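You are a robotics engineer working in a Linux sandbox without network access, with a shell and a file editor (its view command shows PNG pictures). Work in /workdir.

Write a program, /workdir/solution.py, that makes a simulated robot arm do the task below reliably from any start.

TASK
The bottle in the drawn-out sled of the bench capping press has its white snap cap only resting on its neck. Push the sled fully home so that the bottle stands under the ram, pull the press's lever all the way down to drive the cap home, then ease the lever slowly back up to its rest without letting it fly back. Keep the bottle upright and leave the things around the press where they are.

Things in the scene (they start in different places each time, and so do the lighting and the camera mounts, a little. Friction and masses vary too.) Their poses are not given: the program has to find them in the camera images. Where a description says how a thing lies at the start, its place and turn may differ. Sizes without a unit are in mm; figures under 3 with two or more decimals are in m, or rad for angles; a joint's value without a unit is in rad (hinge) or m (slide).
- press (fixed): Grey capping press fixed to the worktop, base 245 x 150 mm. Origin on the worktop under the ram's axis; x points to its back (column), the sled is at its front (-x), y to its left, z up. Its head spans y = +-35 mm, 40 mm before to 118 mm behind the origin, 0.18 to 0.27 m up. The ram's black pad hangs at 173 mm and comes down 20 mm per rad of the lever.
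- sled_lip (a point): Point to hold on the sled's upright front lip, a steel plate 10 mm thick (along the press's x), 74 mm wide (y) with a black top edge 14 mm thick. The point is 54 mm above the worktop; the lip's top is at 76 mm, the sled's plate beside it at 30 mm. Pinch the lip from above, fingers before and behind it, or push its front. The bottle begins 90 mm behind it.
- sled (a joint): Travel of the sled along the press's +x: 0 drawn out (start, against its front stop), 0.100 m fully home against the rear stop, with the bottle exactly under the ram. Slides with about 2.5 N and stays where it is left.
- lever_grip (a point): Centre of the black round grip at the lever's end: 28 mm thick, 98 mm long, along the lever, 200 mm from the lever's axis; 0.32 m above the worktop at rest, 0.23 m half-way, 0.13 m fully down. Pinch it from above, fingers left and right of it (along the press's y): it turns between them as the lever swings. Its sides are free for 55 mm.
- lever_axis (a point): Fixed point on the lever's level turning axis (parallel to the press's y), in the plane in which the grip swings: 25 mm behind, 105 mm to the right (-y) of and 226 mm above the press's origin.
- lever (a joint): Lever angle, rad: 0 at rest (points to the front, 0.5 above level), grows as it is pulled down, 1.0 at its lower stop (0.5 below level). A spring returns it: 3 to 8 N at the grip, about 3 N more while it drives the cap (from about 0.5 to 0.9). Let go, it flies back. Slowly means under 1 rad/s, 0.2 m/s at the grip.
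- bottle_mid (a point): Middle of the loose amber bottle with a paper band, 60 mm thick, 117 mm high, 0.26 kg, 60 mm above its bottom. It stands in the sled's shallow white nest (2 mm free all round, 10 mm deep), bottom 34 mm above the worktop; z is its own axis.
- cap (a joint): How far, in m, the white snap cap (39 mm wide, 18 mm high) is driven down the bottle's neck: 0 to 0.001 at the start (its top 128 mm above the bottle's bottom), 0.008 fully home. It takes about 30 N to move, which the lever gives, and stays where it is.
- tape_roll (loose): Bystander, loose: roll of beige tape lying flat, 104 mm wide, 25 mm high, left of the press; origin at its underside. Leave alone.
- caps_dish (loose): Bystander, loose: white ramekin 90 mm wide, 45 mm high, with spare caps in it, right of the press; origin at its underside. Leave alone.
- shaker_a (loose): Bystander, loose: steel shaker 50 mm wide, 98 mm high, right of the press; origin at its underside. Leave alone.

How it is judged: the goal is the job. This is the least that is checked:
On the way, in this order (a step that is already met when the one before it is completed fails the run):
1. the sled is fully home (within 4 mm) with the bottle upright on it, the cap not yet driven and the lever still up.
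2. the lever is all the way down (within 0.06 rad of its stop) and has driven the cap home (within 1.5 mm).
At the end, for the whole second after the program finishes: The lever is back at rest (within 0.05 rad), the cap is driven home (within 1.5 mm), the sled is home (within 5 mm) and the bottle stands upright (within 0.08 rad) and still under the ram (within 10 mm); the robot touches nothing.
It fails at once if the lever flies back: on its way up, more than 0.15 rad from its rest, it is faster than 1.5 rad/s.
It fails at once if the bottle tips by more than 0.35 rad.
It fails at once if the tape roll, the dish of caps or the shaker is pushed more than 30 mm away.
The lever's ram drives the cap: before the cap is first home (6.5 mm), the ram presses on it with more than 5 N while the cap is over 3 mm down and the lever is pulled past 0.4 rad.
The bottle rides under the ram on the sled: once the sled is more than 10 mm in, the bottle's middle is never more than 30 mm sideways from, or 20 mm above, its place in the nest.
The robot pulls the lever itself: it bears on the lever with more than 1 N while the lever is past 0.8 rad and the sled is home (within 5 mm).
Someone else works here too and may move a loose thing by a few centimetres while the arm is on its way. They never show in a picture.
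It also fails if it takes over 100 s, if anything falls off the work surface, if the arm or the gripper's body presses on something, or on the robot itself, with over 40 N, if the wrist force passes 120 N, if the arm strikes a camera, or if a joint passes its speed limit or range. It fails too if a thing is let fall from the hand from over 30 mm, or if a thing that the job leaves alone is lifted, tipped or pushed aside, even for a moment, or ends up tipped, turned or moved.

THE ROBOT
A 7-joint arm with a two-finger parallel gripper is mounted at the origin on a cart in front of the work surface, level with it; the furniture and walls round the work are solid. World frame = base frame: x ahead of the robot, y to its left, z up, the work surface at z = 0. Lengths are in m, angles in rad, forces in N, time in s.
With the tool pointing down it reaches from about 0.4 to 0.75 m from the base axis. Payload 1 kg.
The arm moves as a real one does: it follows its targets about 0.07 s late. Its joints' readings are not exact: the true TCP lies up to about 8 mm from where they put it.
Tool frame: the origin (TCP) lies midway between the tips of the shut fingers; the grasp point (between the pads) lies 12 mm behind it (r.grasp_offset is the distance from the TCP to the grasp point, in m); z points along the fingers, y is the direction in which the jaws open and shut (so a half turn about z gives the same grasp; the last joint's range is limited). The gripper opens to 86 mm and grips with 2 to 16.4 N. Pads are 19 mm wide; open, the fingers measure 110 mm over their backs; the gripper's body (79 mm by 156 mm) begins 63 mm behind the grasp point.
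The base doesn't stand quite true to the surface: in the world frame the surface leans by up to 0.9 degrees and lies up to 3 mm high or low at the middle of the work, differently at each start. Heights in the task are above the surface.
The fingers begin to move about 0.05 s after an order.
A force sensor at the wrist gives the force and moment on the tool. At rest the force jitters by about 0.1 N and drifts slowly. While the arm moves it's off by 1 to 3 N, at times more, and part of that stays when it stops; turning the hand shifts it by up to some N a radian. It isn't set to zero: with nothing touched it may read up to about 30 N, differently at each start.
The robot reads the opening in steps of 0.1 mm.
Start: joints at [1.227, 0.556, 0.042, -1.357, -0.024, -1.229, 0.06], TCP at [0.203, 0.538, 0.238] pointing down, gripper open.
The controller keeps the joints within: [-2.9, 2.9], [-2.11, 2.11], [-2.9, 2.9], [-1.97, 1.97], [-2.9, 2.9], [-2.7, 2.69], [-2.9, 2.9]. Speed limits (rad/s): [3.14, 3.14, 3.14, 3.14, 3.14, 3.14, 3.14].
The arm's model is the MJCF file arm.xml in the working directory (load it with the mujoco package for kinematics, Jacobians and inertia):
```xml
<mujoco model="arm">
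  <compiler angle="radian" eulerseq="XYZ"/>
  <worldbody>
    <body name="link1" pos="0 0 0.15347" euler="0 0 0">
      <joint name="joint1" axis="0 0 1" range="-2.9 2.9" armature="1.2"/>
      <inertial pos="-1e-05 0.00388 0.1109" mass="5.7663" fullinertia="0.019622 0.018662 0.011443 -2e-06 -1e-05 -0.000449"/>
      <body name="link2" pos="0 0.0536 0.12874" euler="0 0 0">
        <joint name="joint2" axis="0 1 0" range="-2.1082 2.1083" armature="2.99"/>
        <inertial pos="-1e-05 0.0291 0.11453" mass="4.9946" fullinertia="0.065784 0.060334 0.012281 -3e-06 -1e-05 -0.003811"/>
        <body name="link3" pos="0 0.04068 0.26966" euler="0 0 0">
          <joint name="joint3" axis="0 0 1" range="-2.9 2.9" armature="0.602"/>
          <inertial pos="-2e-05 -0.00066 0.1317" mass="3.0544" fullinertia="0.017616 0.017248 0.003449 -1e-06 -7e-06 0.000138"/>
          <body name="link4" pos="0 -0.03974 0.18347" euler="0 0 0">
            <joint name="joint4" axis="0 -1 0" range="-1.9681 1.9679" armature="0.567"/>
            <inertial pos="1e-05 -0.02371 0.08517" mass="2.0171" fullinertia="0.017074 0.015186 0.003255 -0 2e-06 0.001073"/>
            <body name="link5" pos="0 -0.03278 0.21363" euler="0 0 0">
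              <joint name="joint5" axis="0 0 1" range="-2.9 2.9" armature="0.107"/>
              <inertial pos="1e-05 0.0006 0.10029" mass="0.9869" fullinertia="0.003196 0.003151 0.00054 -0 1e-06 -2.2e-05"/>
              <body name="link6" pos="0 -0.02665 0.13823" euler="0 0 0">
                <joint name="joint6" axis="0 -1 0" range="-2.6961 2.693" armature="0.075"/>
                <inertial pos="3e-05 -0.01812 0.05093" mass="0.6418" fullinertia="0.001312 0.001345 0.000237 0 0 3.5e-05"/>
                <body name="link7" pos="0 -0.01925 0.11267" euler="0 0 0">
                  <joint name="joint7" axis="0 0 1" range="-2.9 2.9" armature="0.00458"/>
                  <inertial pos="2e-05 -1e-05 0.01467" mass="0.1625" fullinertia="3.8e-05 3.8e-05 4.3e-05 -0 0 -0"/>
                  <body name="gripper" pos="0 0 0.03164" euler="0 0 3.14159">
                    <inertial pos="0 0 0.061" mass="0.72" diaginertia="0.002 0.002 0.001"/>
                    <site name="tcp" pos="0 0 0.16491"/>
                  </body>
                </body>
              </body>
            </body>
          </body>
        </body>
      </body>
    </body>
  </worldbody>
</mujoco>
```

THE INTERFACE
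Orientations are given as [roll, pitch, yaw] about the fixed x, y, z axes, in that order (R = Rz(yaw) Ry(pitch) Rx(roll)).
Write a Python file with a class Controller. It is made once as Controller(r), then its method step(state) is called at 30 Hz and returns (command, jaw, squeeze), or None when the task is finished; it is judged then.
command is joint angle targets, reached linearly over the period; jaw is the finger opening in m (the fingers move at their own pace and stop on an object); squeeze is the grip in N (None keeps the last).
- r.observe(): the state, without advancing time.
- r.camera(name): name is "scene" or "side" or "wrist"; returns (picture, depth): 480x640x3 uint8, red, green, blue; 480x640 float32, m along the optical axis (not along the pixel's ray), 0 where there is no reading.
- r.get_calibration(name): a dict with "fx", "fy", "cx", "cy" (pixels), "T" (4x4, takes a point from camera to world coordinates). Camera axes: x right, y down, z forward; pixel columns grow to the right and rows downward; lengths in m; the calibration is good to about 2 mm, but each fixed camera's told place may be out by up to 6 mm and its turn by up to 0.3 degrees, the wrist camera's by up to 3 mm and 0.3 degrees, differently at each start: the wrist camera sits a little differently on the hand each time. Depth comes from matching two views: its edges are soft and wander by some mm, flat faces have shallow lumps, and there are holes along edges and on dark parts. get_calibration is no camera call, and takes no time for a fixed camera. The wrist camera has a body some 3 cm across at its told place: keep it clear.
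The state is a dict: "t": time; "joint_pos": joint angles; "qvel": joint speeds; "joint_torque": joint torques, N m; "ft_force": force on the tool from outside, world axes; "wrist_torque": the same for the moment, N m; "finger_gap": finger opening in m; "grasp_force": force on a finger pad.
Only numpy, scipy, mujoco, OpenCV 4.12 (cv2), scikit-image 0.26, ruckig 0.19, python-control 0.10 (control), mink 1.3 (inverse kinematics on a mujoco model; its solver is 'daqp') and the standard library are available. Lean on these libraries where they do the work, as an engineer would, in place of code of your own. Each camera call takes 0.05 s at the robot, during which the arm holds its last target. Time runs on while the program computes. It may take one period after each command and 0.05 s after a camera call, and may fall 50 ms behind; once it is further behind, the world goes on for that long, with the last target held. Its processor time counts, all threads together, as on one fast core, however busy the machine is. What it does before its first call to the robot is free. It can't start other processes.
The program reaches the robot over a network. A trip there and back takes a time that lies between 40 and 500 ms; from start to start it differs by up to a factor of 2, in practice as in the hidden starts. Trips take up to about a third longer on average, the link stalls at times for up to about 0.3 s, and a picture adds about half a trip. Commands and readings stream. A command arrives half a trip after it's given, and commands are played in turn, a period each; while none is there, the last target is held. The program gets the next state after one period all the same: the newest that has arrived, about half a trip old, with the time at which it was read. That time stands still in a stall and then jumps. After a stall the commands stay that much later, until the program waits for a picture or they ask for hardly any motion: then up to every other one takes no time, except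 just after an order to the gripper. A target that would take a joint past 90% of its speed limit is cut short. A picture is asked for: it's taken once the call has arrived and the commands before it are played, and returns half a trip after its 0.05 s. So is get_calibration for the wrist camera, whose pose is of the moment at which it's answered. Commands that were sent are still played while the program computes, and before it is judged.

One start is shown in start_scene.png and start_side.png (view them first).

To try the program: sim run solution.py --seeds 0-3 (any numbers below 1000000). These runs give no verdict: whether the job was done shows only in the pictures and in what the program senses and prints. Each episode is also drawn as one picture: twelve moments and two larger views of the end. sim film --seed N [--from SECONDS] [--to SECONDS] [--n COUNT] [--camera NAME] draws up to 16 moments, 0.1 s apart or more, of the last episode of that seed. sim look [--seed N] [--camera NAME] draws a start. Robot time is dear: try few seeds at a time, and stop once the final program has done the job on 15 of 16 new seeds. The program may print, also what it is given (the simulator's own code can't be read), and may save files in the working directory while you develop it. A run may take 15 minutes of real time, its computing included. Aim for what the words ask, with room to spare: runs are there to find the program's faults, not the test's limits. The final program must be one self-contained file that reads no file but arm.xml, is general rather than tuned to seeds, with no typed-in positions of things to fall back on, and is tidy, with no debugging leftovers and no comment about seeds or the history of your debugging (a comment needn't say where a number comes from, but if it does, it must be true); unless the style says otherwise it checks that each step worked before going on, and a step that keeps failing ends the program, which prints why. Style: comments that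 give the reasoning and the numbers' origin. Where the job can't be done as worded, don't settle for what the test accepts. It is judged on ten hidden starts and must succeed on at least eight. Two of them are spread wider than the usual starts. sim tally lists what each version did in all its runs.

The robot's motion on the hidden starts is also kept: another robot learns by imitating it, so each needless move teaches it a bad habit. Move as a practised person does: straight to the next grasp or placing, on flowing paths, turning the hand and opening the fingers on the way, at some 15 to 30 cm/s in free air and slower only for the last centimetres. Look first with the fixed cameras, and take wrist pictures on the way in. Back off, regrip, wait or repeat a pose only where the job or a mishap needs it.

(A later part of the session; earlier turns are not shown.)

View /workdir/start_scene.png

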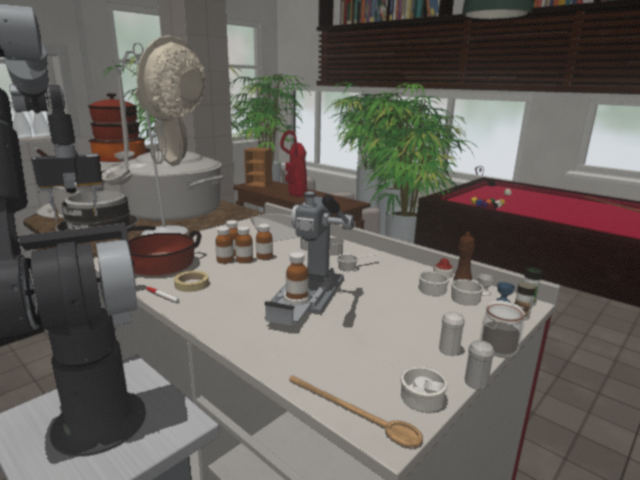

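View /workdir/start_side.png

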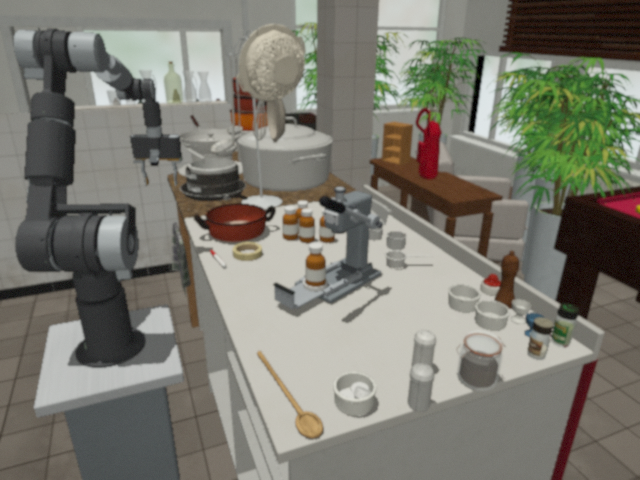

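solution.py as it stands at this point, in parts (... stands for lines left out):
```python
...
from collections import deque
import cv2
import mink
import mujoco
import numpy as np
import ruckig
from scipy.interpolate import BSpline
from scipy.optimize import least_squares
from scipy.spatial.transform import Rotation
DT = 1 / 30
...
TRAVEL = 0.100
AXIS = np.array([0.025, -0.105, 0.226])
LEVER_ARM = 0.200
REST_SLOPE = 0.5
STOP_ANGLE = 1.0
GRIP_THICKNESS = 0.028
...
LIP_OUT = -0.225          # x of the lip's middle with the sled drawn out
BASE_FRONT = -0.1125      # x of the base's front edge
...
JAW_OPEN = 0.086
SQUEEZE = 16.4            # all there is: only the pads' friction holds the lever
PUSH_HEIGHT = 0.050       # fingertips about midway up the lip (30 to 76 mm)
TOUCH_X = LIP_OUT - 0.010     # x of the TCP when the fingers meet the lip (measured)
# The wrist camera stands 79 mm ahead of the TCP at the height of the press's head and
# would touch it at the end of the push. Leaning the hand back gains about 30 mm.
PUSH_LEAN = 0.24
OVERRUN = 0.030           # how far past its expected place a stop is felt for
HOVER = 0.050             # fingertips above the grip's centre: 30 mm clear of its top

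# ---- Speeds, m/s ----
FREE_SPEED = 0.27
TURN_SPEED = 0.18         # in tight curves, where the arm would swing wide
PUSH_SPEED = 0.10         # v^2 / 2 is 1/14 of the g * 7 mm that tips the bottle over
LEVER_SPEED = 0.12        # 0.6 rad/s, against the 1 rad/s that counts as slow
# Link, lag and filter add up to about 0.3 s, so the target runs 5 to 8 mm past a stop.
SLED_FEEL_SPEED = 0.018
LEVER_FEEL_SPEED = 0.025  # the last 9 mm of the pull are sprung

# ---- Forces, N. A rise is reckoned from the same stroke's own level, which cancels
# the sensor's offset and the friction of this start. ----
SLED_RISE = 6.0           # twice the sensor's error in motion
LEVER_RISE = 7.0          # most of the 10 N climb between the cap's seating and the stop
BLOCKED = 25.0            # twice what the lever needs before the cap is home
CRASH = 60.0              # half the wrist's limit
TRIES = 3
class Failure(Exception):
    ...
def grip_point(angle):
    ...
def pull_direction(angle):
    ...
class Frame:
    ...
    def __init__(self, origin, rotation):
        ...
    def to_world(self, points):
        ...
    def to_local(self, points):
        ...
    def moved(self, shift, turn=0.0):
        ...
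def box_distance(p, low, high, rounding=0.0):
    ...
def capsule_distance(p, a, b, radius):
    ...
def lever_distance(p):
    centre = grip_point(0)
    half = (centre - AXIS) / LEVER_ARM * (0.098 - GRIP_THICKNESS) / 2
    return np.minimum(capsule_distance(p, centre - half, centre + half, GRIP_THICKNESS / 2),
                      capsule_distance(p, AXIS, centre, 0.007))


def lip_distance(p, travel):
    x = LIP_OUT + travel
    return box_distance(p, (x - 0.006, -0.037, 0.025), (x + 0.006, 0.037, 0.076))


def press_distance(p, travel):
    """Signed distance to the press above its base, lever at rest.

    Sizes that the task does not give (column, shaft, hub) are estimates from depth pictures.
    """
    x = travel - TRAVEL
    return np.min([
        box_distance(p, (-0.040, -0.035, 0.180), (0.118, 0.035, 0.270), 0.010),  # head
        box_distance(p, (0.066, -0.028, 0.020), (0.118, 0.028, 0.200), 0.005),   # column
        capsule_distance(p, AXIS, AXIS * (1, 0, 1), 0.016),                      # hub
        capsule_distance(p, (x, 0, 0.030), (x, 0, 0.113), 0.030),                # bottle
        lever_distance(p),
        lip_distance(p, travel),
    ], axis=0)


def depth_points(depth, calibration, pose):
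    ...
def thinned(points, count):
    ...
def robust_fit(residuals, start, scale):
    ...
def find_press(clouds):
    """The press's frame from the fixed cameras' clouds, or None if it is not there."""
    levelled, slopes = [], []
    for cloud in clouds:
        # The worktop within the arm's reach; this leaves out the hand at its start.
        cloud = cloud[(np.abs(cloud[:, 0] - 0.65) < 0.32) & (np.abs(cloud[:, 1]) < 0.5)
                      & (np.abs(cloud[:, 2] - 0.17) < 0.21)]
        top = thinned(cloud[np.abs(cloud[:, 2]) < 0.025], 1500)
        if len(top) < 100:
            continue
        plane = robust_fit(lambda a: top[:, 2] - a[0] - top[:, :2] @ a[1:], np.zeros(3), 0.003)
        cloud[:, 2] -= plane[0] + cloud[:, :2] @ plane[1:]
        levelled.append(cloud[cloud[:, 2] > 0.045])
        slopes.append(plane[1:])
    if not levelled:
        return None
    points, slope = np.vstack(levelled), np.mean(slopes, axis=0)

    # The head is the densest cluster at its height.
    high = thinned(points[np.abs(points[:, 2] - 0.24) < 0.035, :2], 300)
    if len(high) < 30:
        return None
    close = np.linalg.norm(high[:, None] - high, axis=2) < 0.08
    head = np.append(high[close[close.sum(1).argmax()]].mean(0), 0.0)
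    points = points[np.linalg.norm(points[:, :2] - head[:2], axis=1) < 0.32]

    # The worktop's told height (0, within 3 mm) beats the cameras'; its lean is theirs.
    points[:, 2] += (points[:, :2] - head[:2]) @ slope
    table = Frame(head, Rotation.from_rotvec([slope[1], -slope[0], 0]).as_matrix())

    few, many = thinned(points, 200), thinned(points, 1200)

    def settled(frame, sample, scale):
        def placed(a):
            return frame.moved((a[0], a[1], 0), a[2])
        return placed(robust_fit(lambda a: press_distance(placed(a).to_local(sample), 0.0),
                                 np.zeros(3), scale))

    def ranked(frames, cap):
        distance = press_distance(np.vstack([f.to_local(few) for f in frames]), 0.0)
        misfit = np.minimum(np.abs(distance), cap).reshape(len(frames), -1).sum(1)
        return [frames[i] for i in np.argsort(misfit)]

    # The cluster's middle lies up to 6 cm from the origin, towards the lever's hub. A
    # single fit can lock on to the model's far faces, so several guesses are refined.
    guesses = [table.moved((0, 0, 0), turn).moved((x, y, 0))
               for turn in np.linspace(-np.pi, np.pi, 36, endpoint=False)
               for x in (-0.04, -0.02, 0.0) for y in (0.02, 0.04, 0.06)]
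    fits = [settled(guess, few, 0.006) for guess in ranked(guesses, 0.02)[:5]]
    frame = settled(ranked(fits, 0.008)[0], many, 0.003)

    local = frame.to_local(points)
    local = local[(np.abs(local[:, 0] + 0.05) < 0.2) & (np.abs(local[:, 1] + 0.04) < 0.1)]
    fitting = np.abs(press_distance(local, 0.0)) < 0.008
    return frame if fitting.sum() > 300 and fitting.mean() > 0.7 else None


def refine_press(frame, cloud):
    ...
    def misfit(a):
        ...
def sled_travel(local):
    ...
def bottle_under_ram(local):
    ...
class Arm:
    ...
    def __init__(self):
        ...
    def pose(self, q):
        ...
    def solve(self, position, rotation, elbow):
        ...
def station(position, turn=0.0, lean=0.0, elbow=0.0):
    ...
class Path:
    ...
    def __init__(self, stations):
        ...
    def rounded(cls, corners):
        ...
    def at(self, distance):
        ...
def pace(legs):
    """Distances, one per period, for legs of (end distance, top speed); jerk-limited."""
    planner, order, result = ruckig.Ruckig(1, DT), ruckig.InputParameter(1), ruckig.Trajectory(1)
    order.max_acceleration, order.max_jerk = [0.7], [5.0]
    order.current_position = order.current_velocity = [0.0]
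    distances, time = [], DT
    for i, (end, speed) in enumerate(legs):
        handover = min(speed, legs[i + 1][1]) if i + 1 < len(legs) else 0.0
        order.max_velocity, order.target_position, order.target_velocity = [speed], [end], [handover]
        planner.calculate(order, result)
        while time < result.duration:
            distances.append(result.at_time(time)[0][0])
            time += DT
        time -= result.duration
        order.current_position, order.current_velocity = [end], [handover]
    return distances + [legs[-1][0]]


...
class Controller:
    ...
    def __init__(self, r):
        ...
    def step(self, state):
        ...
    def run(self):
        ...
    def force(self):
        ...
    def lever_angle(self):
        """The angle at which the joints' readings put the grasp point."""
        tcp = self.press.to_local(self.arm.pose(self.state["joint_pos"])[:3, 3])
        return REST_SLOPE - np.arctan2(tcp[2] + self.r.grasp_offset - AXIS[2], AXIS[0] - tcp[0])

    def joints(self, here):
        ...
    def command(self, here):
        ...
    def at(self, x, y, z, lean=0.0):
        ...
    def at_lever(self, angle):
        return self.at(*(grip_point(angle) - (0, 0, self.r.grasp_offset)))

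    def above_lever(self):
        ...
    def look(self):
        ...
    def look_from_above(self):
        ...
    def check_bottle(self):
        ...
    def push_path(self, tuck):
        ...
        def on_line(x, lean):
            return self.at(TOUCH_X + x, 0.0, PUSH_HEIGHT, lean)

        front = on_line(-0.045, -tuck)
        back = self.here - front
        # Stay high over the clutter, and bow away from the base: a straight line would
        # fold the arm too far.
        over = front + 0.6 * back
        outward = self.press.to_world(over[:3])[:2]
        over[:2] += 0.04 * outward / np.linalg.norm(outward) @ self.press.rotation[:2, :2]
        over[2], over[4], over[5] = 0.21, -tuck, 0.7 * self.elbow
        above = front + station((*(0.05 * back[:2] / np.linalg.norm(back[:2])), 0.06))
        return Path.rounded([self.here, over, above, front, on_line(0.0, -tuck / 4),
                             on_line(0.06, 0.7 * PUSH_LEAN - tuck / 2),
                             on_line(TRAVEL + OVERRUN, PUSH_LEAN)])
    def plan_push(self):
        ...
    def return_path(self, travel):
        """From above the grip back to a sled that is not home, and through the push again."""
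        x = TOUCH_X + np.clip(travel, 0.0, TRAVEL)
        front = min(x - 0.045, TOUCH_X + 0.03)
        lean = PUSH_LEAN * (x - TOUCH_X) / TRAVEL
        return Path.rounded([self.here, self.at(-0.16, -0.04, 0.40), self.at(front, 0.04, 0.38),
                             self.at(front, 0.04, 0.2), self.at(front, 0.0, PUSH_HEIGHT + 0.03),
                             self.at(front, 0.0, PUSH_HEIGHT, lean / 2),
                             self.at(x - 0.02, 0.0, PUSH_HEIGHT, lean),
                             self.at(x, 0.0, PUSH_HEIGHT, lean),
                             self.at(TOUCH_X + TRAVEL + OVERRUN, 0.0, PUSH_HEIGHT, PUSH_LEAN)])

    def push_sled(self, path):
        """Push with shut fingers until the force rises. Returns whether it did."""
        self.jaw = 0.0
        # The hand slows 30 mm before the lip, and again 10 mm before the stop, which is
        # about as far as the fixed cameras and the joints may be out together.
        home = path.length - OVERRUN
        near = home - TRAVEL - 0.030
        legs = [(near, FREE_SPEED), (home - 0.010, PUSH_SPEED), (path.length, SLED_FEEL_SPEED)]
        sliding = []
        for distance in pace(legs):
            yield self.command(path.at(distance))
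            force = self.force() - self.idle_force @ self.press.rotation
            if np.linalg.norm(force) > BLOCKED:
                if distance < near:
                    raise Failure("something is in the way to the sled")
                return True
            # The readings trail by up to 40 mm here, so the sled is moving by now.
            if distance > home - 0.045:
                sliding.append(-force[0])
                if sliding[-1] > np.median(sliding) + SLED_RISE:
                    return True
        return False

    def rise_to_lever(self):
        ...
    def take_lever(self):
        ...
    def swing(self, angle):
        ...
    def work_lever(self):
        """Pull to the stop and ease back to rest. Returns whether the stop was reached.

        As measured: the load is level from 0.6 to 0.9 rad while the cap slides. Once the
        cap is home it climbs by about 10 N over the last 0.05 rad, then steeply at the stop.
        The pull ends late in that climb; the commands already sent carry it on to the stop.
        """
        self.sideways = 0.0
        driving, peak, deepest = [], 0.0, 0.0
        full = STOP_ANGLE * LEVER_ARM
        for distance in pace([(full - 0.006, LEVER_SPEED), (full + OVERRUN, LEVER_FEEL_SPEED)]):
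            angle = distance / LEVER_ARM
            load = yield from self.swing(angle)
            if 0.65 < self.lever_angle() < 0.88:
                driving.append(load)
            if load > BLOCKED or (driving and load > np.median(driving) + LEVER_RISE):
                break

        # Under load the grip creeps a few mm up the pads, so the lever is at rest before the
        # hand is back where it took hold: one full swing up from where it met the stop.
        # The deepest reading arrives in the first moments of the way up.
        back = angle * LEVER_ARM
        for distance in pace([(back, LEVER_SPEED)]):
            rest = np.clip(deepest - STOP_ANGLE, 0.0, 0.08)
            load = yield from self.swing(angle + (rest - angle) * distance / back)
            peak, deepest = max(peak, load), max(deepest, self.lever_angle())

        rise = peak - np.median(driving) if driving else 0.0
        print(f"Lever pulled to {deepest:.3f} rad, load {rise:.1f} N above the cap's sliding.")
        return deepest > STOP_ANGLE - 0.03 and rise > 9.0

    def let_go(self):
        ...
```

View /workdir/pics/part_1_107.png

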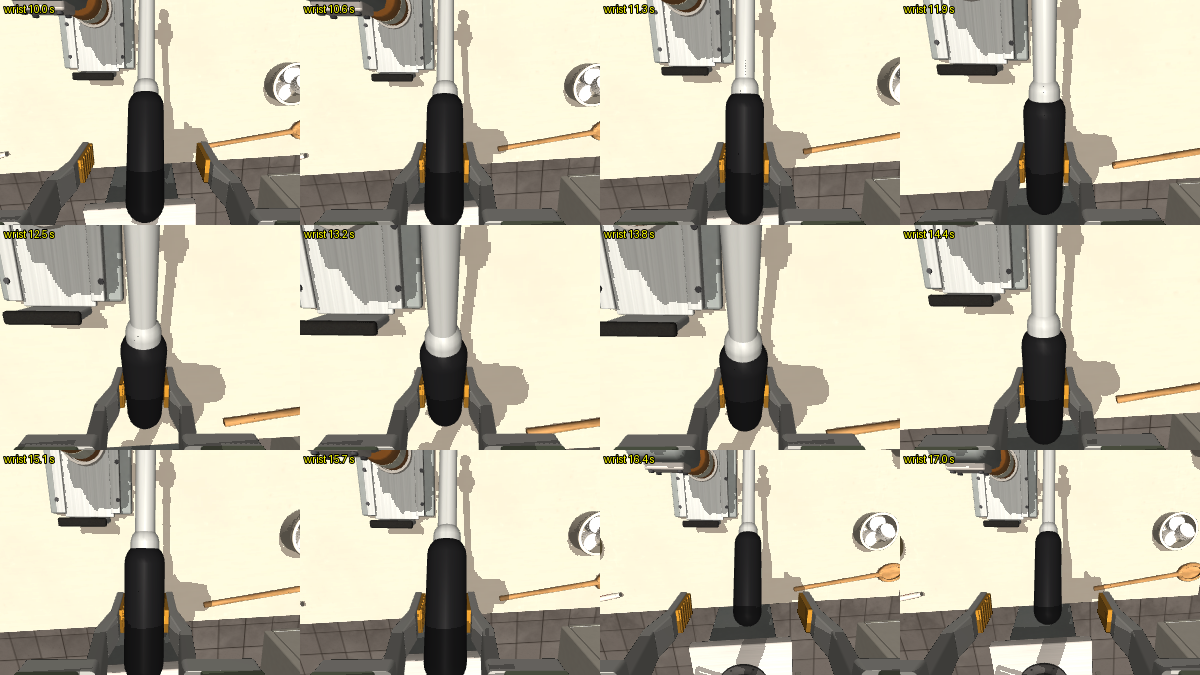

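```bash
cd /workdir; cat > p2.py <<'E'
import pickle,glob,numpy as np
from solution import *
ang=lambda P:.5-np.arctan2(P[:,2]+.0115-AXIS[2],AXIS[0]-P[:,0])
import sys
for f in sys.argv[1:]:
    R=pickle.load(open(f,'rb'))['rows'];r=[x for x in R if x['ph']=='work_lever'][-160:];g=lambda k:np.array([x[k] for x in r])
    a=ang(g('tcp'));c=ang(g('here'));F=g('ft_force')@r[-1]['R'];l=np.array([-x@pull_direction(y) for x,y in zip(F,a)]);l=np.convolve(l,np.ones(3)/3)[:len(l)]
    p=np.argmax(l);k=np.arange(len(l))<p;l-=np.median(l[k&(a>.65)&(a<.88)])
    s=f+' pre-knee max %.1f'%l[k&(a>.65)&(a<.94)].max()
    for th in(4,5,7,10,12):
        i=np.argmax(k&(l>th));s+=' | %d: %.3f lead %.3f'%(th,a[i],c[i]-a[i])
    print(s,'| peak %.1f a %.3f cmd %.3f'%(l[p],a.max(),c.max()))
E
python p2.py logs/* old/2006*
```

```text
logs/20185188.pkl pre-knee max 4.1 | 4: 0.923 lead 0.070 | 5: 0.976 lead 0.050 | 7: 0.986 lead 0.049 | 10: 0.999 lead 0.017 | 12: 1.009 lead -0.041 | peak 15.3 a 1.019 cmd 1.035
logs/20204910.pkl pre-knee max 0.3 | 4: 1.001 lead 0.063 | 5: 1.003 lead 0.065 | 7: 1.013 lead 0.051 | 10: 1.027 lead -0.025 | 12: 0.002 lead -0.002 | peak 12.1 a 1.028 cmd 1.068
logs/20207192.pkl pre-knee max 0.3 | 4: 0.993 lead 0.063 | 5: 0.999 lead 0.065 | 7: 1.005 lead 0.058 | 10: 1.019 lead 0.014 | 12: 1.019 lead -0.003 | peak 18.8 a 1.037 cmd 1.064
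old/20063777.pkl pre-knee max 0.2 | 4: 0.997 lead 0.063 | 5: 1.000 lead 0.060 | 7: 1.006 lead 0.049 | 10: 1.020 lead -0.027 | 12: 1.021 lead -0.047 | peak 19.8 a 1.025 cmd 1.060
old/20064313.pkl pre-knee max 0.8 | 4: 0.992 lead 0.076 | 5: 0.995 lead 0.073 | 7: 1.010 lead 0.039 | 10: 1.016 lead 0.004 | 12: 1.017 lead -0.016 | peak 19.7 a 1.044 cmd 1.068
old/20064419.pkl pre-knee max 0.6 | 4: 0.990 lead 0.069 | 5: 0.997 lead 0.071 | 7: 1.006 lead 0.058 | 10: 1.019 lead 0.001 | 12: 1.022 lead -0.041 | peak 15.1 a 1.032 cmd 1.068
old/20064713.pkl pre-knee max 2.3 | 4: 0.974 lead 0.044 | 5: 0.977 lead 0.045 | 7: 0.985 lead 0.050 | 10: 0.997 lead 0.034 | 12: 1.006 lead -0.004 | peak 20.2 a 1.011 cmd 1.035
```

```bash
cd /workdir; python - <<'E'
s=open('solution.py').read()
def rep(a,b):
    global s
    assert s.count(a)==1,a
    s=s.replace(a,b)
rep("""OVERRUN = 0.030           # how far past its expected place a stop is felt for
""","""SLED_OVERRUN = 0.030      # how far past its expected place the sled's stop is felt for
# The pads are 27 mm long, and under load the grip creeps 4 to 10 mm up them (measured).
HOLD_DEPTH = 0.009        # so it is taken this near the fingertips,
LEVER_OVERRUN = 0.022     # and the pull ends before it could slide off: the arm yields 8 mm
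""")
s=s.replace("TRAVEL + OVERRUN","TRAVEL + SLED_OVERRUN").replace("path.length - OVERRUN","path.length - SLED_OVERRUN")
rep("""        for distance in pace([(full - 0.006, LEVER_SPEED), (full + OVERRUN, LEVER_FEEL_SPEED)]):
""","""        legs = [(full - 0.004, LEVER_SPEED), (full + LEVER_OVERRUN, LEVER_FEEL_SPEED)]
        for distance in pace(legs):
""")
rep("LEVER_FEEL_SPEED = 0.025","LEVER_FEEL_SPEED = 0.021")
rep("runs 5 to 8 mm past a stop","runs some 6 mm past a stop")
s=s.replace("self.r.grasp_offset","HOLD_DEPTH")
rep("put the grasp point.","put the held grip.")
rep("        order.max_velocity, order.target_position, order.target_velocity = [speed], [end], [handover]\n","        order.max_velocity = [speed]\n        order.target_position, order.target_velocity = [end], [handover]\n")
rep("""Under load the grip creeps a few mm up the pads, so the lever is at rest before the
        # hand is back""","""As the grip has crept up the pads, the lever is at rest a little before the
        # hand is back""")
rep("""def lip_distance(p, travel):
    x = LIP_OUT + travel
    return box_distance(p, (x - 0.006, -0.037, 0.025), (x + 0.006, 0.037, 0.076))


def press_distance(p, travel):
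    \"\"\"Signed distance to the press above its base, lever at rest.""","""def press_distance(p):
    \"\"\"Signed distance to the press above its base, sled drawn out and lever at rest.""")
rep("    x = travel - TRAVEL\n    return np.min","    return np.min")
rep("        capsule_distance(p, (x, 0, 0.030), (x, 0, 0.113), 0.030),                # bottle\n","        capsule_distance(p, (-TRAVEL, 0, 0.030), (-TRAVEL, 0, 0.113), 0.030),    # bottle\n        box_distance(p - (LIP_OUT, 0, 0), (-0.006, -0.037, 0.025), (0.006, 0.037, 0.076)),  # lip\n")
rep("        lip_distance(p, travel),\n","")
rep("to_local(sample), 0.0)","to_local(sample))");rep("for f in frames]), 0.0)","for f in frames]))");rep("press_distance(local, 0.0)","press_distance(local)")
open('solution.py','w').write(s)
E
awk 'length>100' solution.py; sed -n '/^def bottle_under/,$p' solution.py; sim run solution.py --seeds 200-207 | grep -v drawn
```

```text
def bottle_under_ram(local):
    """Whether the bottle's shoulder, which the head leaves in view, is where it belongs."""
    radius = np.linalg.norm(local[:, :2], axis=1)
    shoulder = radius[(radius < 0.06) & (np.abs(local[:, 2] - 0.11) < 0.02)]
    return len(shoulder) > 30 and abs(np.median(shoulder) - 0.030) < 0.008


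# -------------------------------------------------------------------- motion

class Arm:
    """Kinematics, and the joint targets last sent."""

    def __init__(self):
        self.model = mujoco.MjModel.from_xml_path("arm.xml")
        self.model.jnt_range[:] += (0.03, -0.03)      # stay off the joints' ends
        self.data = mujoco.MjData(self.model)
        self.target = mink.Configuration(self.model)
        # Where the reach runs out the hand tilts and keeps its place.
        self.hand = mink.FrameTask("tcp", "site", position_cost=30.0, orientation_cost=1.0)
        # Joint 3 swings the elbow and takes up the seventh degree of freedom.
        self.elbow = mink.PostureTask(self.model, cost=np.eye(7)[2] * 2.0)
        self.limits = [mink.ConfigurationLimit(self.model)]

    def pose(self, q):
        self.data.qpos[:] = q
        mujoco.mj_kinematics(self.model, self.data)
        pose = np.eye(4)
        pose[:3, :3], pose[:3, 3] = self.data.site_xmat[0].reshape(3, 3), self.data.site_xpos[0]
        return pose

    def solve(self, position, rotation, elbow):
        self.hand.set_target(mink.SE3.from_rotation_and_translation(
            mink.SO3.from_matrix(rotation), position))
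        self.elbow.set_target(np.eye(7)[2] * elbow)
        for _ in range(3):
            step = mink.solve_ik(self.target, [self.hand, self.elbow], 1.0, "daqp",
                                 damping=1e-4, limits=self.limits)
            self.target.integrate_inplace(step, 1.0)
        return self.target.q


def station(position, turn=0.0, lean=0.0, elbow=0.0):
    """A point of a path: the TCP, the hand's turn and backward lean, and joint 3."""
    return np.array([*position, turn, lean, elbow])


class Path:
    """Stations by the distance that the TCP has gone."""

    def __init__(self, stations):
        self.stations = np.asarray(stations)
        steps = np.linalg.norm(np.diff(self.stations[:, :3], axis=0), axis=1)
        self.distance = np.concatenate([[0.0], np.cumsum(steps)])
        self.length = self.distance[-1]

    @classmethod
    def rounded(cls, corners):
        """A B-spline from the first corner to the last that cuts the ones between."""
        degree = min(3, len(corners) - 1)
        knots = np.r_[[0] * degree, np.linspace(0, 1, len(corners) - degree + 1), [1] * degree]
        return cls(BSpline(knots, np.array(corners), degree)(np.linspace(0, 1, 400)))

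    def at(self, distance):
        return np.array([np.interp(distance, self.distance, c) for c in self.stations.T])


def pace(legs):
    """Distances, one per period, for legs of (end distance, top speed); jerk-limited."""
    planner, order, result = ruckig.Ruckig(1, DT), ruckig.InputParameter(1), ruckig.Trajectory(1)
    order.max_acceleration, order.max_jerk = [0.7], [5.0]
    order.current_position = order.current_velocity = [0.0]
    distances, time = [], DT
    for i, (end, speed) in enumerate(legs):
        handover = min(speed, legs[i + 1][1]) if i + 1 < len(legs) else 0.0
        order.max_velocity = [speed]
        order.target_position, order.target_velocity = [end], [handover]
        planner.calculate(order, result)
        while time < result.duration:
            distances.append(result.at_time(time)[0][0])
            time += DT
        time -= result.duration
        order.current_position, order.current_velocity = [end], [handover]
    return distances + [legs[-1][0]]


# ------------------------------------------------------------------- the job

class Controller:
    """The job is one generator; each of its steps yields a command per period."""

    def __init__(self, r):
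        self.r = r
        self.arm = Arm()
        self.forces = deque(maxlen=3)
        self.idle_force = None
        self.jaw = JAW_OPEN
        self.job = self.run()

    def step(self, state):
        self.state = state
        self.forces.append(np.array(state["ft_force"]))
        if self.idle_force is None:
            self.idle_force = self.forces[0]
        try:
            if np.linalg.norm(np.mean(self.forces, axis=0) - self.idle_force) > CRASH:
                raise Failure("the hand has run into something")
            return next(self.job, None)
        except Failure as reason:
            print("Stopped:", reason)
            return None

    def run(self):
        self.look()

        path = self.plan_push()
        for _ in range(TRIES):
            felt = yield from self.push_sled(path)
            yield from self.rise_to_lever()
            travel = self.look_from_above()
            print(f"Sled {1000 * travel:.1f} mm in, stop {'felt' if felt else 'not felt'}.")
            if felt and travel > TRAVEL - 0.004:
                break
            path = self.return_path(travel)
        else:
            raise Failure("the sled does not go home")

        for _ in range(TRIES):
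            self.check_bottle()
            pressed = False
            if (yield from self.take_lever()):
                pressed = yield from self.work_lever()
            yield from self.let_go()
            travel = self.look_from_above()
            if pressed:
                break
        else:
            raise Failure("the lever cannot be pulled to its stop")

        self.check_bottle()
        if travel < TRAVEL - 0.005:
            raise Failure("the sled has not stayed home")
        print("Done: lever back at rest, sled home, bottle under the ram.")

    # ---- senses and orders

    def force(self):
        return np.mean(self.forces, axis=0) @ self.press.rotation

    def lever_angle(self):
        """The angle at which the joints' readings put the held grip."""
        tcp = self.press.to_local(self.arm.pose(self.state["joint_pos"])[:3, 3])
        return REST_SLOPE - np.arctan2(tcp[2] + HOLD_DEPTH - AXIS[2], AXIS[0] - tcp[0])

    def joints(self, here):
        turn, lean, elbow = here[3:]
        hand = Rotation.from_euler("ZYX", [self.press.heading + turn, -lean, np.pi]).as_matrix()
        return self.arm.solve(self.press.to_world(here[:3]), hand, elbow)

    def command(self, here):
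        self.here = here
        return self.joints(here), self.jaw, SQUEEZE

    def at(self, x, y, z, lean=0.0):
        return station((x, y, z), lean=lean, elbow=self.elbow)

    def at_lever(self, angle):
        return self.at(*(grip_point(angle) - (0, 0, HOLD_DEPTH)))

    def above_lever(self):
        return self.at(*(grip_point(0) + (0, 0, HOVER)))

    # ---- looking

    def look(self):
        # With the mount known, a wrist picture needs no second trip to ask for its pose.
        self.wrist = self.r.get_calibration("wrist")
        self.mount = np.linalg.inv(self.arm.pose(self.r.observe()["joint_pos"])) @ self.wrist["T"]
        for _ in range(TRIES):
            clouds = []
            for name in ("scene", "side"):
                calibration = self.r.get_calibration(name)
                clouds.append(depth_points(self.r.camera(name)[1], calibration, calibration["T"]))
            self.press = find_press(clouds)
            if self.press is not None:
                break
        else:
            raise Failure("the fixed cameras do not show the press with its sled drawn out")
        q = np.array(self.r.observe()["joint_pos"])
        self.arm.target.update(q)
        pose = self.arm.pose(q)
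        yaw, pitch, _ = Rotation.from_matrix(pose[:3, :3]).as_euler("ZYX")
        self.here = station(self.press.to_local(pose[:3, 3]), yaw - self.press.heading,
                            -pitch, q[2])

    def look_from_above(self):
        """Correct the press's frame from above the grip, and return the sled's travel."""
        for _ in range(TRIES):
            depth = self.r.camera("wrist")[1]
            pose = self.arm.pose(self.r.observe()["joint_pos"]) @ self.mount
            cloud = depth_points(depth, self.wrist, pose)
            press = refine_press(self.press, cloud)
            if press is None:
                continue
            self.view = press.to_local(cloud)
            travel = sled_travel(self.view)
            if travel is None:
                continue
            # Restate the hand's target in the new frame, so that it does not jump.
            self.here[:3] = press.to_local(self.press.to_world(self.here[:3]))
            self.here[3] += self.press.heading - press.heading
            self.press = press
            return travel
        raise Failure("the wrist camera does not show the sled and the lever at rest")

    def check_bottle(self):
        if not bottle_under_ram(self.view):
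            raise Failure("the bottle does not stand under the ram")

    # ---- the sled

    def push_path(self, tuck):
        """One curve from where the hand is, down in front of the lip and through the push."""
        def on_line(x, lean):
            return self.at(TOUCH_X + x, 0.0, PUSH_HEIGHT, lean)

        front = on_line(-0.045, -tuck)
        back = self.here - front
        # Stay high over the clutter, and bow away from the base: a straight line would
        # fold the arm too far.
        over = front + 0.6 * back
        outward = self.press.to_world(over[:3])[:2]
        over[:2] += 0.04 * outward / np.linalg.norm(outward) @ self.press.rotation[:2, :2]
        over[2], over[4], over[5] = 0.21, -tuck, 0.7 * self.elbow
        above = front + station((*(0.05 * back[:2] / np.linalg.norm(back[:2])), 0.06))
        return Path.rounded([self.here, over, above, front, on_line(0.0, -tuck / 4),
                             on_line(0.06, 0.7 * PUSH_LEAN - tuck / 2),
                             on_line(TRAVEL + SLED_OVERRUN, PUSH_LEAN)])

    def plan_push(self):
        """The push in the plainest posture that keeps joint 4 clear of its end at -1.97.

        With the elbow up, the upright hand gets no nearer the base than 0.46 m, and the lip
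        is often nearer. Swinging the elbow to the left, away from the lever, gains 0.1 m per
        rad; beyond that the fingers are tucked in towards the base until they reach the lip.
        """
        start = self.arm.target.q
        for self.elbow, tuck in ((-0.4, 0.0), (-0.6, 0.0), (-0.8, 0.0), (-0.9, 0.0),
                                 (-0.9, 0.06), (-0.9, 0.12), (-1.0, 0.18)):
            path = self.push_path(tuck)
            fold = min(self.joints(path.at(d))[3] for d in np.linspace(0, path.length, 20))
            self.arm.target.update(start)
            if fold > -1.92:
                break
        return path

    def return_path(self, travel):
        """From above the grip back to a sled that is not home, and through the push again."""
        x = TOUCH_X + np.clip(travel, 0.0, TRAVEL)
        front = min(x - 0.045, TOUCH_X + 0.03)
        lean = PUSH_LEAN * (x - TOUCH_X) / TRAVEL
        return Path.rounded([self.here, self.at(-0.16, -0.04, 0.40), self.at(front, 0.04, 0.38),
                             self.at(front, 0.04, 0.2), self.at(front, 0.0, PUSH_HEIGHT + 0.03),
                             self.at(front, 0.0, PUSH_HEIGHT, lean / 2),
                             self.at(x - 0.02, 0.0, PUSH_HEIGHT, lean),
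                             self.at(x, 0.0, PUSH_HEIGHT, lean),
                             self.at(TOUCH_X + TRAVEL + SLED_OVERRUN, 0.0, PUSH_HEIGHT, PUSH_LEAN)])

    def push_sled(self, path):
        """Push with shut fingers until the force rises. Returns whether it did."""
        self.jaw = 0.0
        # The hand slows 30 mm before the lip, and again 10 mm before the stop, which is
        # about as far as the fixed cameras and the joints may be out together.
        home = path.length - SLED_OVERRUN
        near = home - TRAVEL - 0.030
        legs = [(near, FREE_SPEED), (home - 0.010, PUSH_SPEED), (path.length, SLED_FEEL_SPEED)]
        sliding = []
        for distance in pace(legs):
            yield self.command(path.at(distance))
            force = self.force() - self.idle_force @ self.press.rotation
            if np.linalg.norm(force) > BLOCKED:
                if distance < near:
                    raise Failure("something is in the way to the sled")
                return True
            # The readings trail by up to 40 mm here, so the sled is moving by now.
            if distance > home - 0.045:
                sliding.append(-force[0])
                if sliding[-1] > np.median(sliding) + SLED_RISE:
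                    return True
        return False

    def rise_to_lever(self):
        """Off the lip, up on the lever's left and over its top, opening on the way.

        The gripper's body reaches 78 mm to the side and the grip begins at y = -91 mm,
        so the hand keeps 30 mm to the left until the fingertips are above the grip.
        """
        x, y, z, _, lean, _ = self.here
        clear = min(x - 0.045, -0.175)       # keeps the camera off the press's head
        hover = self.above_lever()
        path = Path.rounded([self.here, self.at(x - 0.04, y + 0.005, z + 0.01, lean),
                             self.at(clear, 0.03, 0.15, 0.7 * lean),
                             self.at(clear + 0.005, 0.03, 0.32, 0.2 * lean),
                             self.at(-0.16, 0.01, 0.395),
                             hover + station((0, 0.01, 0.025)), hover])
        for distance in pace([(path.length - 0.10, FREE_SPEED), (path.length, TURN_SPEED)]):
            if distance > 0.08:
                self.jaw = JAW_OPEN
            yield self.command(path.at(distance))

    # ---- the lever

    def take_lever(self):
        """Come down round the grip and pinch it. Returns whether it is held."""
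        goal = self.at_lever(0.0)
        path = Path.rounded([self.here, goal + station((0, 0, 0.03)), goal])
        distances = pace([(path.length, TURN_SPEED)])
        for i, distance in enumerate(distances):
            # The fingers take 0.4 s to meet the grip: they get there just after the hand.
            if len(distances) - i <= 0.2 / DT:
                self.jaw = 0.0
            yield self.command(path.at(distance))
        self.free_force = self.force()
        for _ in range(round(1.5 / DT)):
            yield self.command(goal)
            slack = self.state["finger_gap"] - GRIP_THICKNESS
            if slack > 0.010:
                self.free_force = self.force()      # the sensor's zero, just before the touch
            elif abs(slack) < 0.004 and self.state["grasp_force"] > 0.7 * SQUEEZE:
                return True
        print("The grip is not between the fingers.")
        return False

    def swing(self, angle):
        """One period on the lever's arc. Returns the load that the lever puts on the hand."""
        force = self.force() - self.free_force
        # Give way sideways. The arm's 1.5 N/mm and this 0.7 mm/s per N settle in about 1 s,
        # slow against the link's delay.
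        self.sideways += 0.0007 * force[1] * DT
        yield self.command(self.at_lever(angle) + station((0, self.sideways, 0)))
        if self.state["finger_gap"] < GRIP_THICKNESS / 2:
            raise Failure("the lever has slipped out of the fingers")
        return -(self.force() - self.free_force) @ pull_direction(self.lever_angle())

    def work_lever(self):
        """Pull to the stop and ease back to rest. Returns whether the stop was reached.

        As measured: the load is level from 0.6 to 0.9 rad while the cap slides. Once the
        cap is home it climbs by about 10 N over the last 0.05 rad, then steeply at the stop.
        The pull ends late in that climb; the commands already sent carry it on to the stop.
        """
        self.sideways = 0.0
        driving, peak, deepest = [], 0.0, 0.0
        full = STOP_ANGLE * LEVER_ARM
        legs = [(full - 0.004, LEVER_SPEED), (full + LEVER_OVERRUN, LEVER_FEEL_SPEED)]
        for distance in pace(legs):
            angle = distance / LEVER_ARM
            load = yield from self.swing(angle)
            if 0.65 < self.lever_angle() < 0.88:
                driving.append(load)
            if load > BLOCKED or (driving and load > np.median(driving) + LEVER_RISE):
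                break

        # As the grip has crept up the pads, the lever is at rest a little before the
        # hand is back where it took hold: one full swing up from where it met the stop.
        # The deepest reading arrives in the first moments of the way up.
        back = angle * LEVER_ARM
        for distance in pace([(back, LEVER_SPEED)]):
            rest = np.clip(deepest - STOP_ANGLE, 0.0, 0.08)
            load = yield from self.swing(angle + (rest - angle) * distance / back)
            peak, deepest = max(peak, load), max(deepest, self.lever_angle())

        rise = peak - np.median(driving) if driving else 0.0
        print(f"Lever pulled to {deepest:.3f} rad, load {rise:.1f} N above the cap's sliding.")
        return deepest > STOP_ANGLE - 0.03 and rise > 9.0

    def let_go(self):
        self.jaw = JAW_OPEN
        for _ in range(3):       # the fingers are clear of the grip after 0.1 s
            yield self.command(self.here)
        path = Path.rounded([self.here, self.above_lever()])
        for distance in pace([(path.length, TURN_SPEED)]):
            yield self.command(path.at(distance))
seed 200: ran (16.73 s, 0.07 s of it while the program computed)
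  peaks (forces smoothed over 0.04 s; joint_speed as a share of its limit): {'wrist_N': 31.04, 'joint_speed': 0.32}
  printed:
    Sled 101.3 mm in, stop felt.
    Lever pulled to 1.017 rad, load 19.5 N above the cap's sliding.
    Done: lever back at rest, sled home, bottle under the ram.
seed 201: ran (16.25 s, 0.05 s of it while the program computed)
  peaks (forces smoothed over 0.04 s; joint_speed as a share of its limit): {'wrist_N': 26.69, 'joint_speed': 0.3}
  printed:
    Sled 99.8 mm in, stop felt.
    Lever pulled to 1.018 rad, load 14.6 N above the cap's sliding.
    Done: lever back at rest, sled home, bottle under the ram.
seed 202: ran (17.63 s, 0.07 s of it while the program computed)
  peaks (forces smoothed over 0.04 s; joint_speed as a share of its limit): {'wrist_N': 26.03, 'joint_speed': 0.32}
  printed:
    Sled 99.1 mm in, stop felt.
    Lever pulled to 1.045 rad, load 14.5 N above the cap's sliding.
    Done: lever back at rest, sled home, bottle under the ram.
seed 203: ran (16.97 s, 0.05 s of it while the program computed)
  peaks (forces smoothed over 0.04 s; joint_speed as a share of its limit): {'wrist_N': 29.6, 'joint_speed': 0.34}
  printed:
    Sled 100.5 mm in, stop felt.
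    Lever pulled to 1.034 rad, load 17.7 N above the cap's sliding.
    Done: lever back at rest, sled home, bottle under the ram.
seed 204: ran (16.67 s, 0.05 s of it while the program computed)
  peaks (forces smoothed over 0.04 s; joint_speed as a share of its limit): {'wrist_N': 30.71, 'joint_speed': 0.28}
  printed:
    Sled 99.3 mm in, stop felt.
    Lever pulled to 1.019 rad, load 18.3 N above the cap's sliding.
    Done: lever back at rest, sled home, bottle under the ram.
seed 205: ran (17.67 s, 0.11 s of it while the program computed)
  peaks (forces smoothed over 0.04 s; joint_speed as a share of its limit): {'wrist_N': 35.76, 'joint_speed': 0.29}
  printed:
    Sled 98.9 mm in, stop felt.
    Lever pulled to 1.002 rad, load 17.3 N above the cap's sliding.
    Done: lever back at rest, sled home, bottle under the ram.
seed 206: ran (17.71 s, 0.05 s of it while the program computed)
  peaks (forces smoothed over 0.04 s; joint_speed as a share of its limit): {'wrist_N': 27.97, 'joint_speed': 0.29}
  printed:
    Sled 99.8 mm in, stop felt.
    Lever pulled to 1.026 rad, load 16.5 N above the cap's sliding.
    Done: lever back at rest, sled home, bottle under the ram.
seed 207: ran (15.69 s, 0.05 s of it while the program computed)
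  peaks (forces smoothed over 0.04 s; joint_speed as a share of its limit): {'wrist_N': 28.49, 'joint_speed': 0.3}
  printed:
    Sled 100.1 mm in, stop felt.
    Lever pulled to 1.007 rad, load 17.0 N above the cap's sliding.
    Done: lever back at rest, sled home, bottle under the ram.
8 run
```

```bash
cd /workdir; sim run solution.py --seeds 208-215 | grep -v drawn; sim tally; python - <<'E'
import cv2,glob,numpy as np
fs=sorted(glob.glob('pics/film_*_2[01][0-9].png'),key=lambda f:f[-7:])
t=[cv2.resize(cv2.imread(f)[800:1040,800:1120],None,fx=1.4,fy=1.4,interpolation=cv2.INTER_CUBIC) for f in fs]
cv2.imwrite('a.png',np.vstack([np.hstack(t[i:i+4]) for i in range(0,16,4)]))
E
```

View /workdir/a.png

```text
seed 208: ran (16.75 s, 0.06 s of it while the program computed)
  peaks (forces smoothed over 0.04 s; joint_speed as a share of its limit): {'wrist_N': 31.38, 'joint_speed': 0.3}
  printed:
    Sled 100.6 mm in, stop felt.
    Lever pulled to 1.032 rad, load 20.7 N above the cap's sliding.
    Done: lever back at rest, sled home, bottle under the ram.
seed 209: ran (16.49 s, 0.12 s of it while the program computed)
  peaks (forces smoothed over 0.04 s; joint_speed as a share of its limit): {'wrist_N': 27.74, 'joint_speed': 0.31}
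  printed:
    Sled 99.0 mm in, stop felt.
    Lever pulled to 1.026 rad, load 16.4 N above the cap's sliding.
    Done: lever back at rest, sled home, bottle under the ram.
seed 210: ran (18.05 s, 0.05 s of it while the program computed)
  peaks (forces smoothed over 0.04 s; joint_speed as a share of its limit): {'wrist_N': 27.94, 'joint_speed': 0.31}
  printed:
    Sled 98.7 mm in, stop felt.
    Lever pulled to 1.040 rad, load 16.4 N above the cap's sliding.
    Done: lever back at rest, sled home, bottle under the ram.
seed 211: ran (18.24 s, 0.05 s of it while the program computed)
  peaks (forces smoothed over 0.04 s; joint_speed as a share of its limit): {'wrist_N': 36.77, 'joint_speed': 0.29}
  printed:
    Sled 99.9 mm in, stop felt.
    Lever pulled to 1.043 rad, load 19.1 N above the cap's sliding.
    Done: lever back at rest, sled home, bottle under the ram.
seed 212: ran (16.85 s, 0.05 s of it while the program computed)
  peaks (forces smoothed over 0.04 s; joint_speed as a share of its limit): {'wrist_N': 24.39, 'joint_speed': 0.34}
  printed:
    Sled 100.3 mm in, stop felt.
    Lever pulled to 1.035 rad, load 12.8 N above the cap's sliding.
    Done: lever back at rest, sled home, bottle under the ram.
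seed 213: ran (17.56 s, 0.05 s of it while the program computed)
  peaks (forces smoothed over 0.04 s; joint_speed as a share of its limit): {'wrist_N': 30.16, 'joint_speed': 0.33}
  printed:
    Sled 99.1 mm in, stop felt.
    Lever pulled to 1.042 rad, load 18.0 N above the cap's sliding.
    Done: lever back at rest, sled home, bottle under the ram.
seed 214: ran (17.29 s, 0.05 s of it while the program computed)
  peaks (forces smoothed over 0.04 s; joint_speed as a share of its limit): {'wrist_N': 25.73, 'joint_speed': 0.33}
  printed:
    Sled 98.9 mm in, stop felt.
    Lever pulled to 1.014 rad, load 13.9 N above the cap's sliding.
    Done: lever back at rest, sled home, bottle under the ram.
seed 215: ran (17.64 s, 0.11 s of it while the program computed)
  peaks (forces smoothed over 0.04 s; joint_speed as a share of its limit): {'wrist_N': 30.31, 'joint_speed': 0.34}
  printed:
    Sled 99.1 mm in, stop felt.
    Lever pulled to 1.029 rad, load 18.6 N above the cap's sliding.
    Done: lever back at rest, sled home, bottle under the ram.
8 run
version 1, grab.py: 8 runs, on seeds 0-7; peak wrist force 2 N, highest fall 0 mm, largest shift of a thing to be left alone 0 mm
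version 2, dbg.py: 2 runs, on seeds 0-1; peak wrist force 32 N, highest fall 0 mm, largest shift of a thing to be left alone 0 mm
version 3, dbg.py: 4 runs, on seeds 4-7; peak wrist force 39 N, highest fall 0 mm, largest shift of a thing to be left alone 0 mm
version 4, dbg2.py: 1 runs, on seeds 2; peak wrist force 24 N, highest fall 0 mm, largest shift of a thing to be left alone 0 mm
version 5, dbg.py: 2 runs, on seeds 3,8; peak wrist force 36 N, highest fall 0 mm, largest shift of a thing to be left alone 0 mm
version 6, solution.py: 8 runs, on seeds 100-107; peak wrist force 36 N, highest fall 0 mm, largest shift of a thing to be left alone 0 mm
version 7, solution.py as it stands: 16 runs, on seeds 200-215; peak wrist force 37 N, highest fall 0 mm, largest shift of a thing to be left alone 0 mm
```

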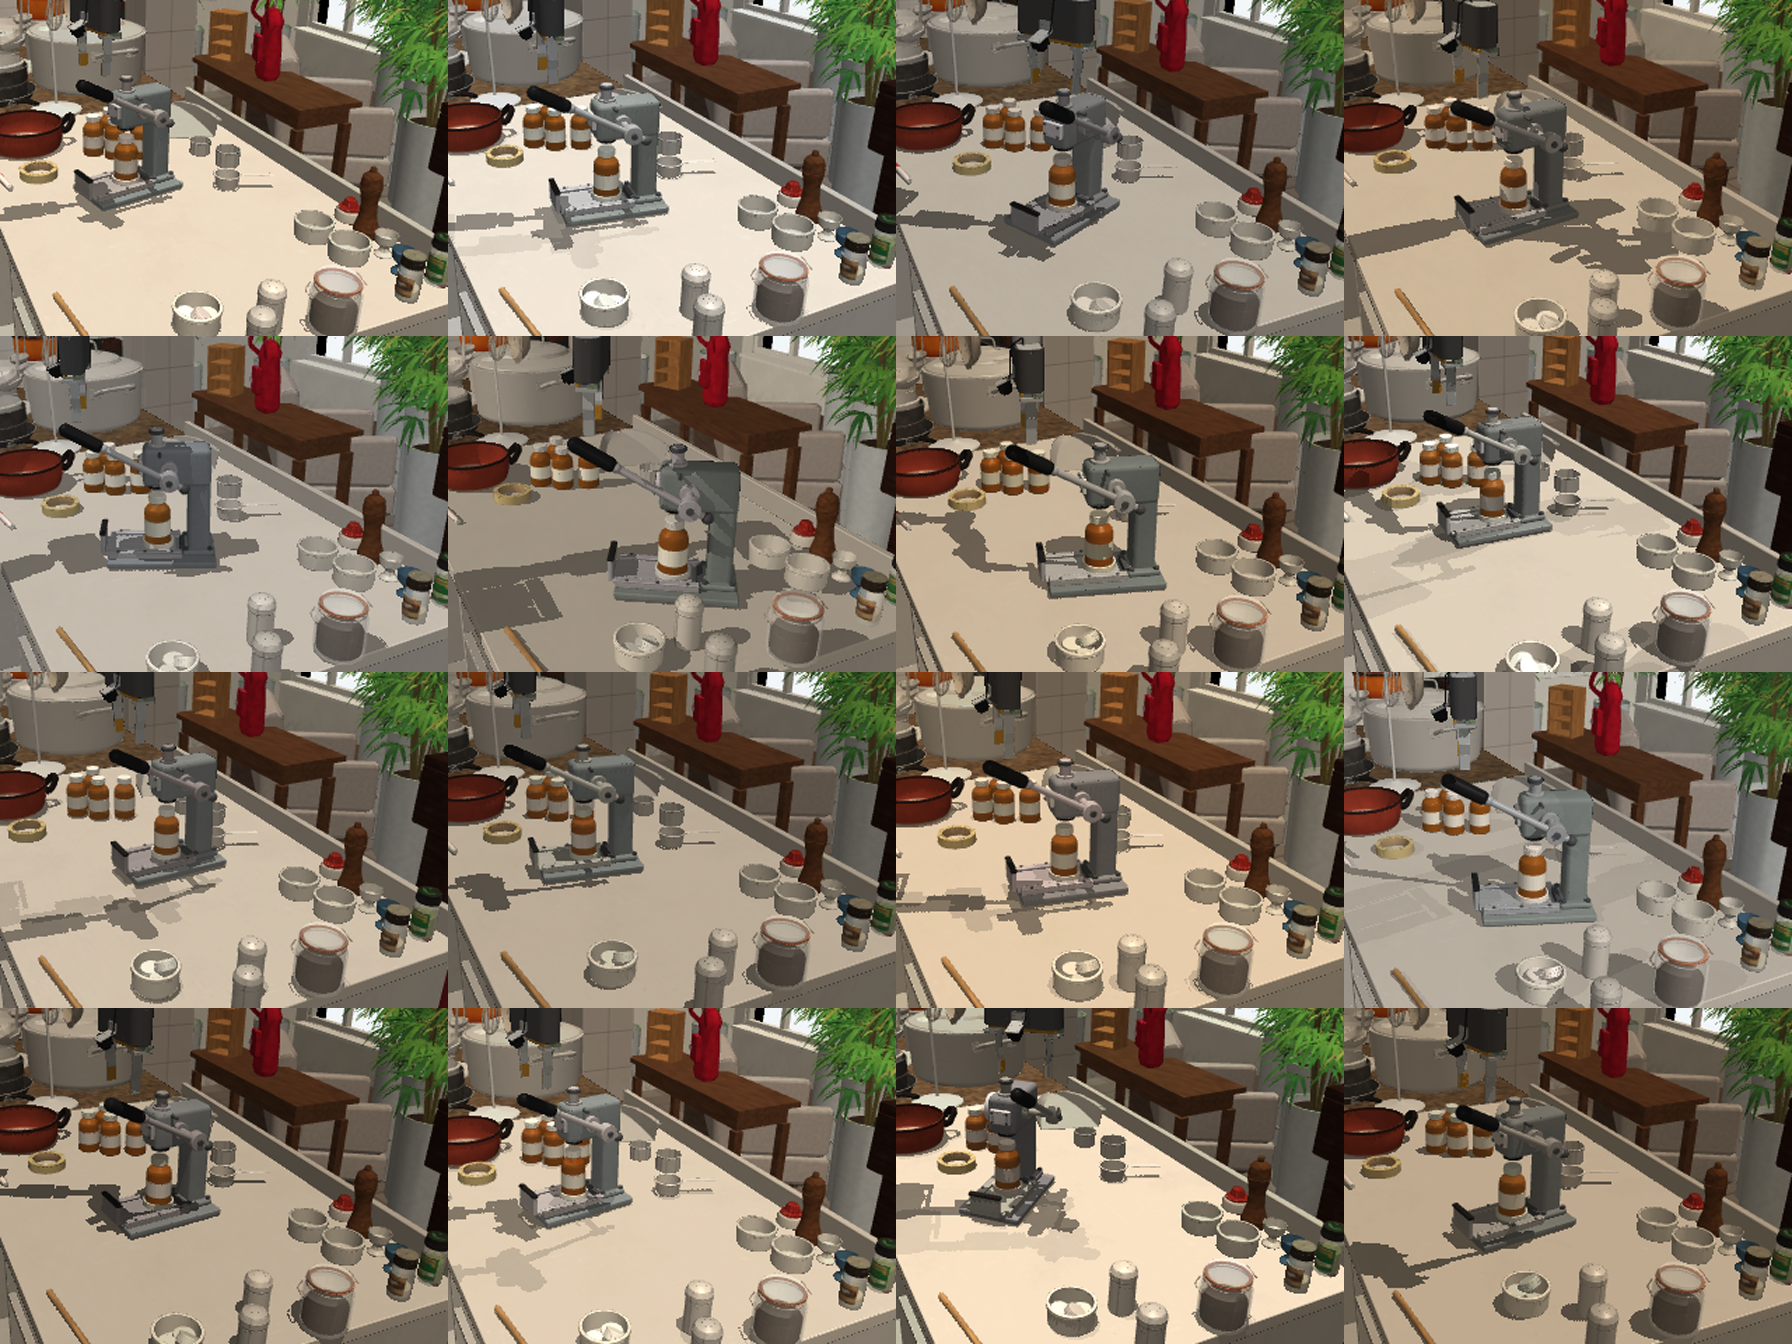

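```bash
cd /workdir; mkdir -p dev; mv grab.py v?.py k.py t1.py t1b.py t2.py s2.py dry.py pl.py w?.py p.py p2.py dbg*.py fault.py ?.png data logs old dev/; rm -rf __pycache__; ls
```

```text
arm.xml
dev
pics
solution.py
start_scene.png
start_side.png
```

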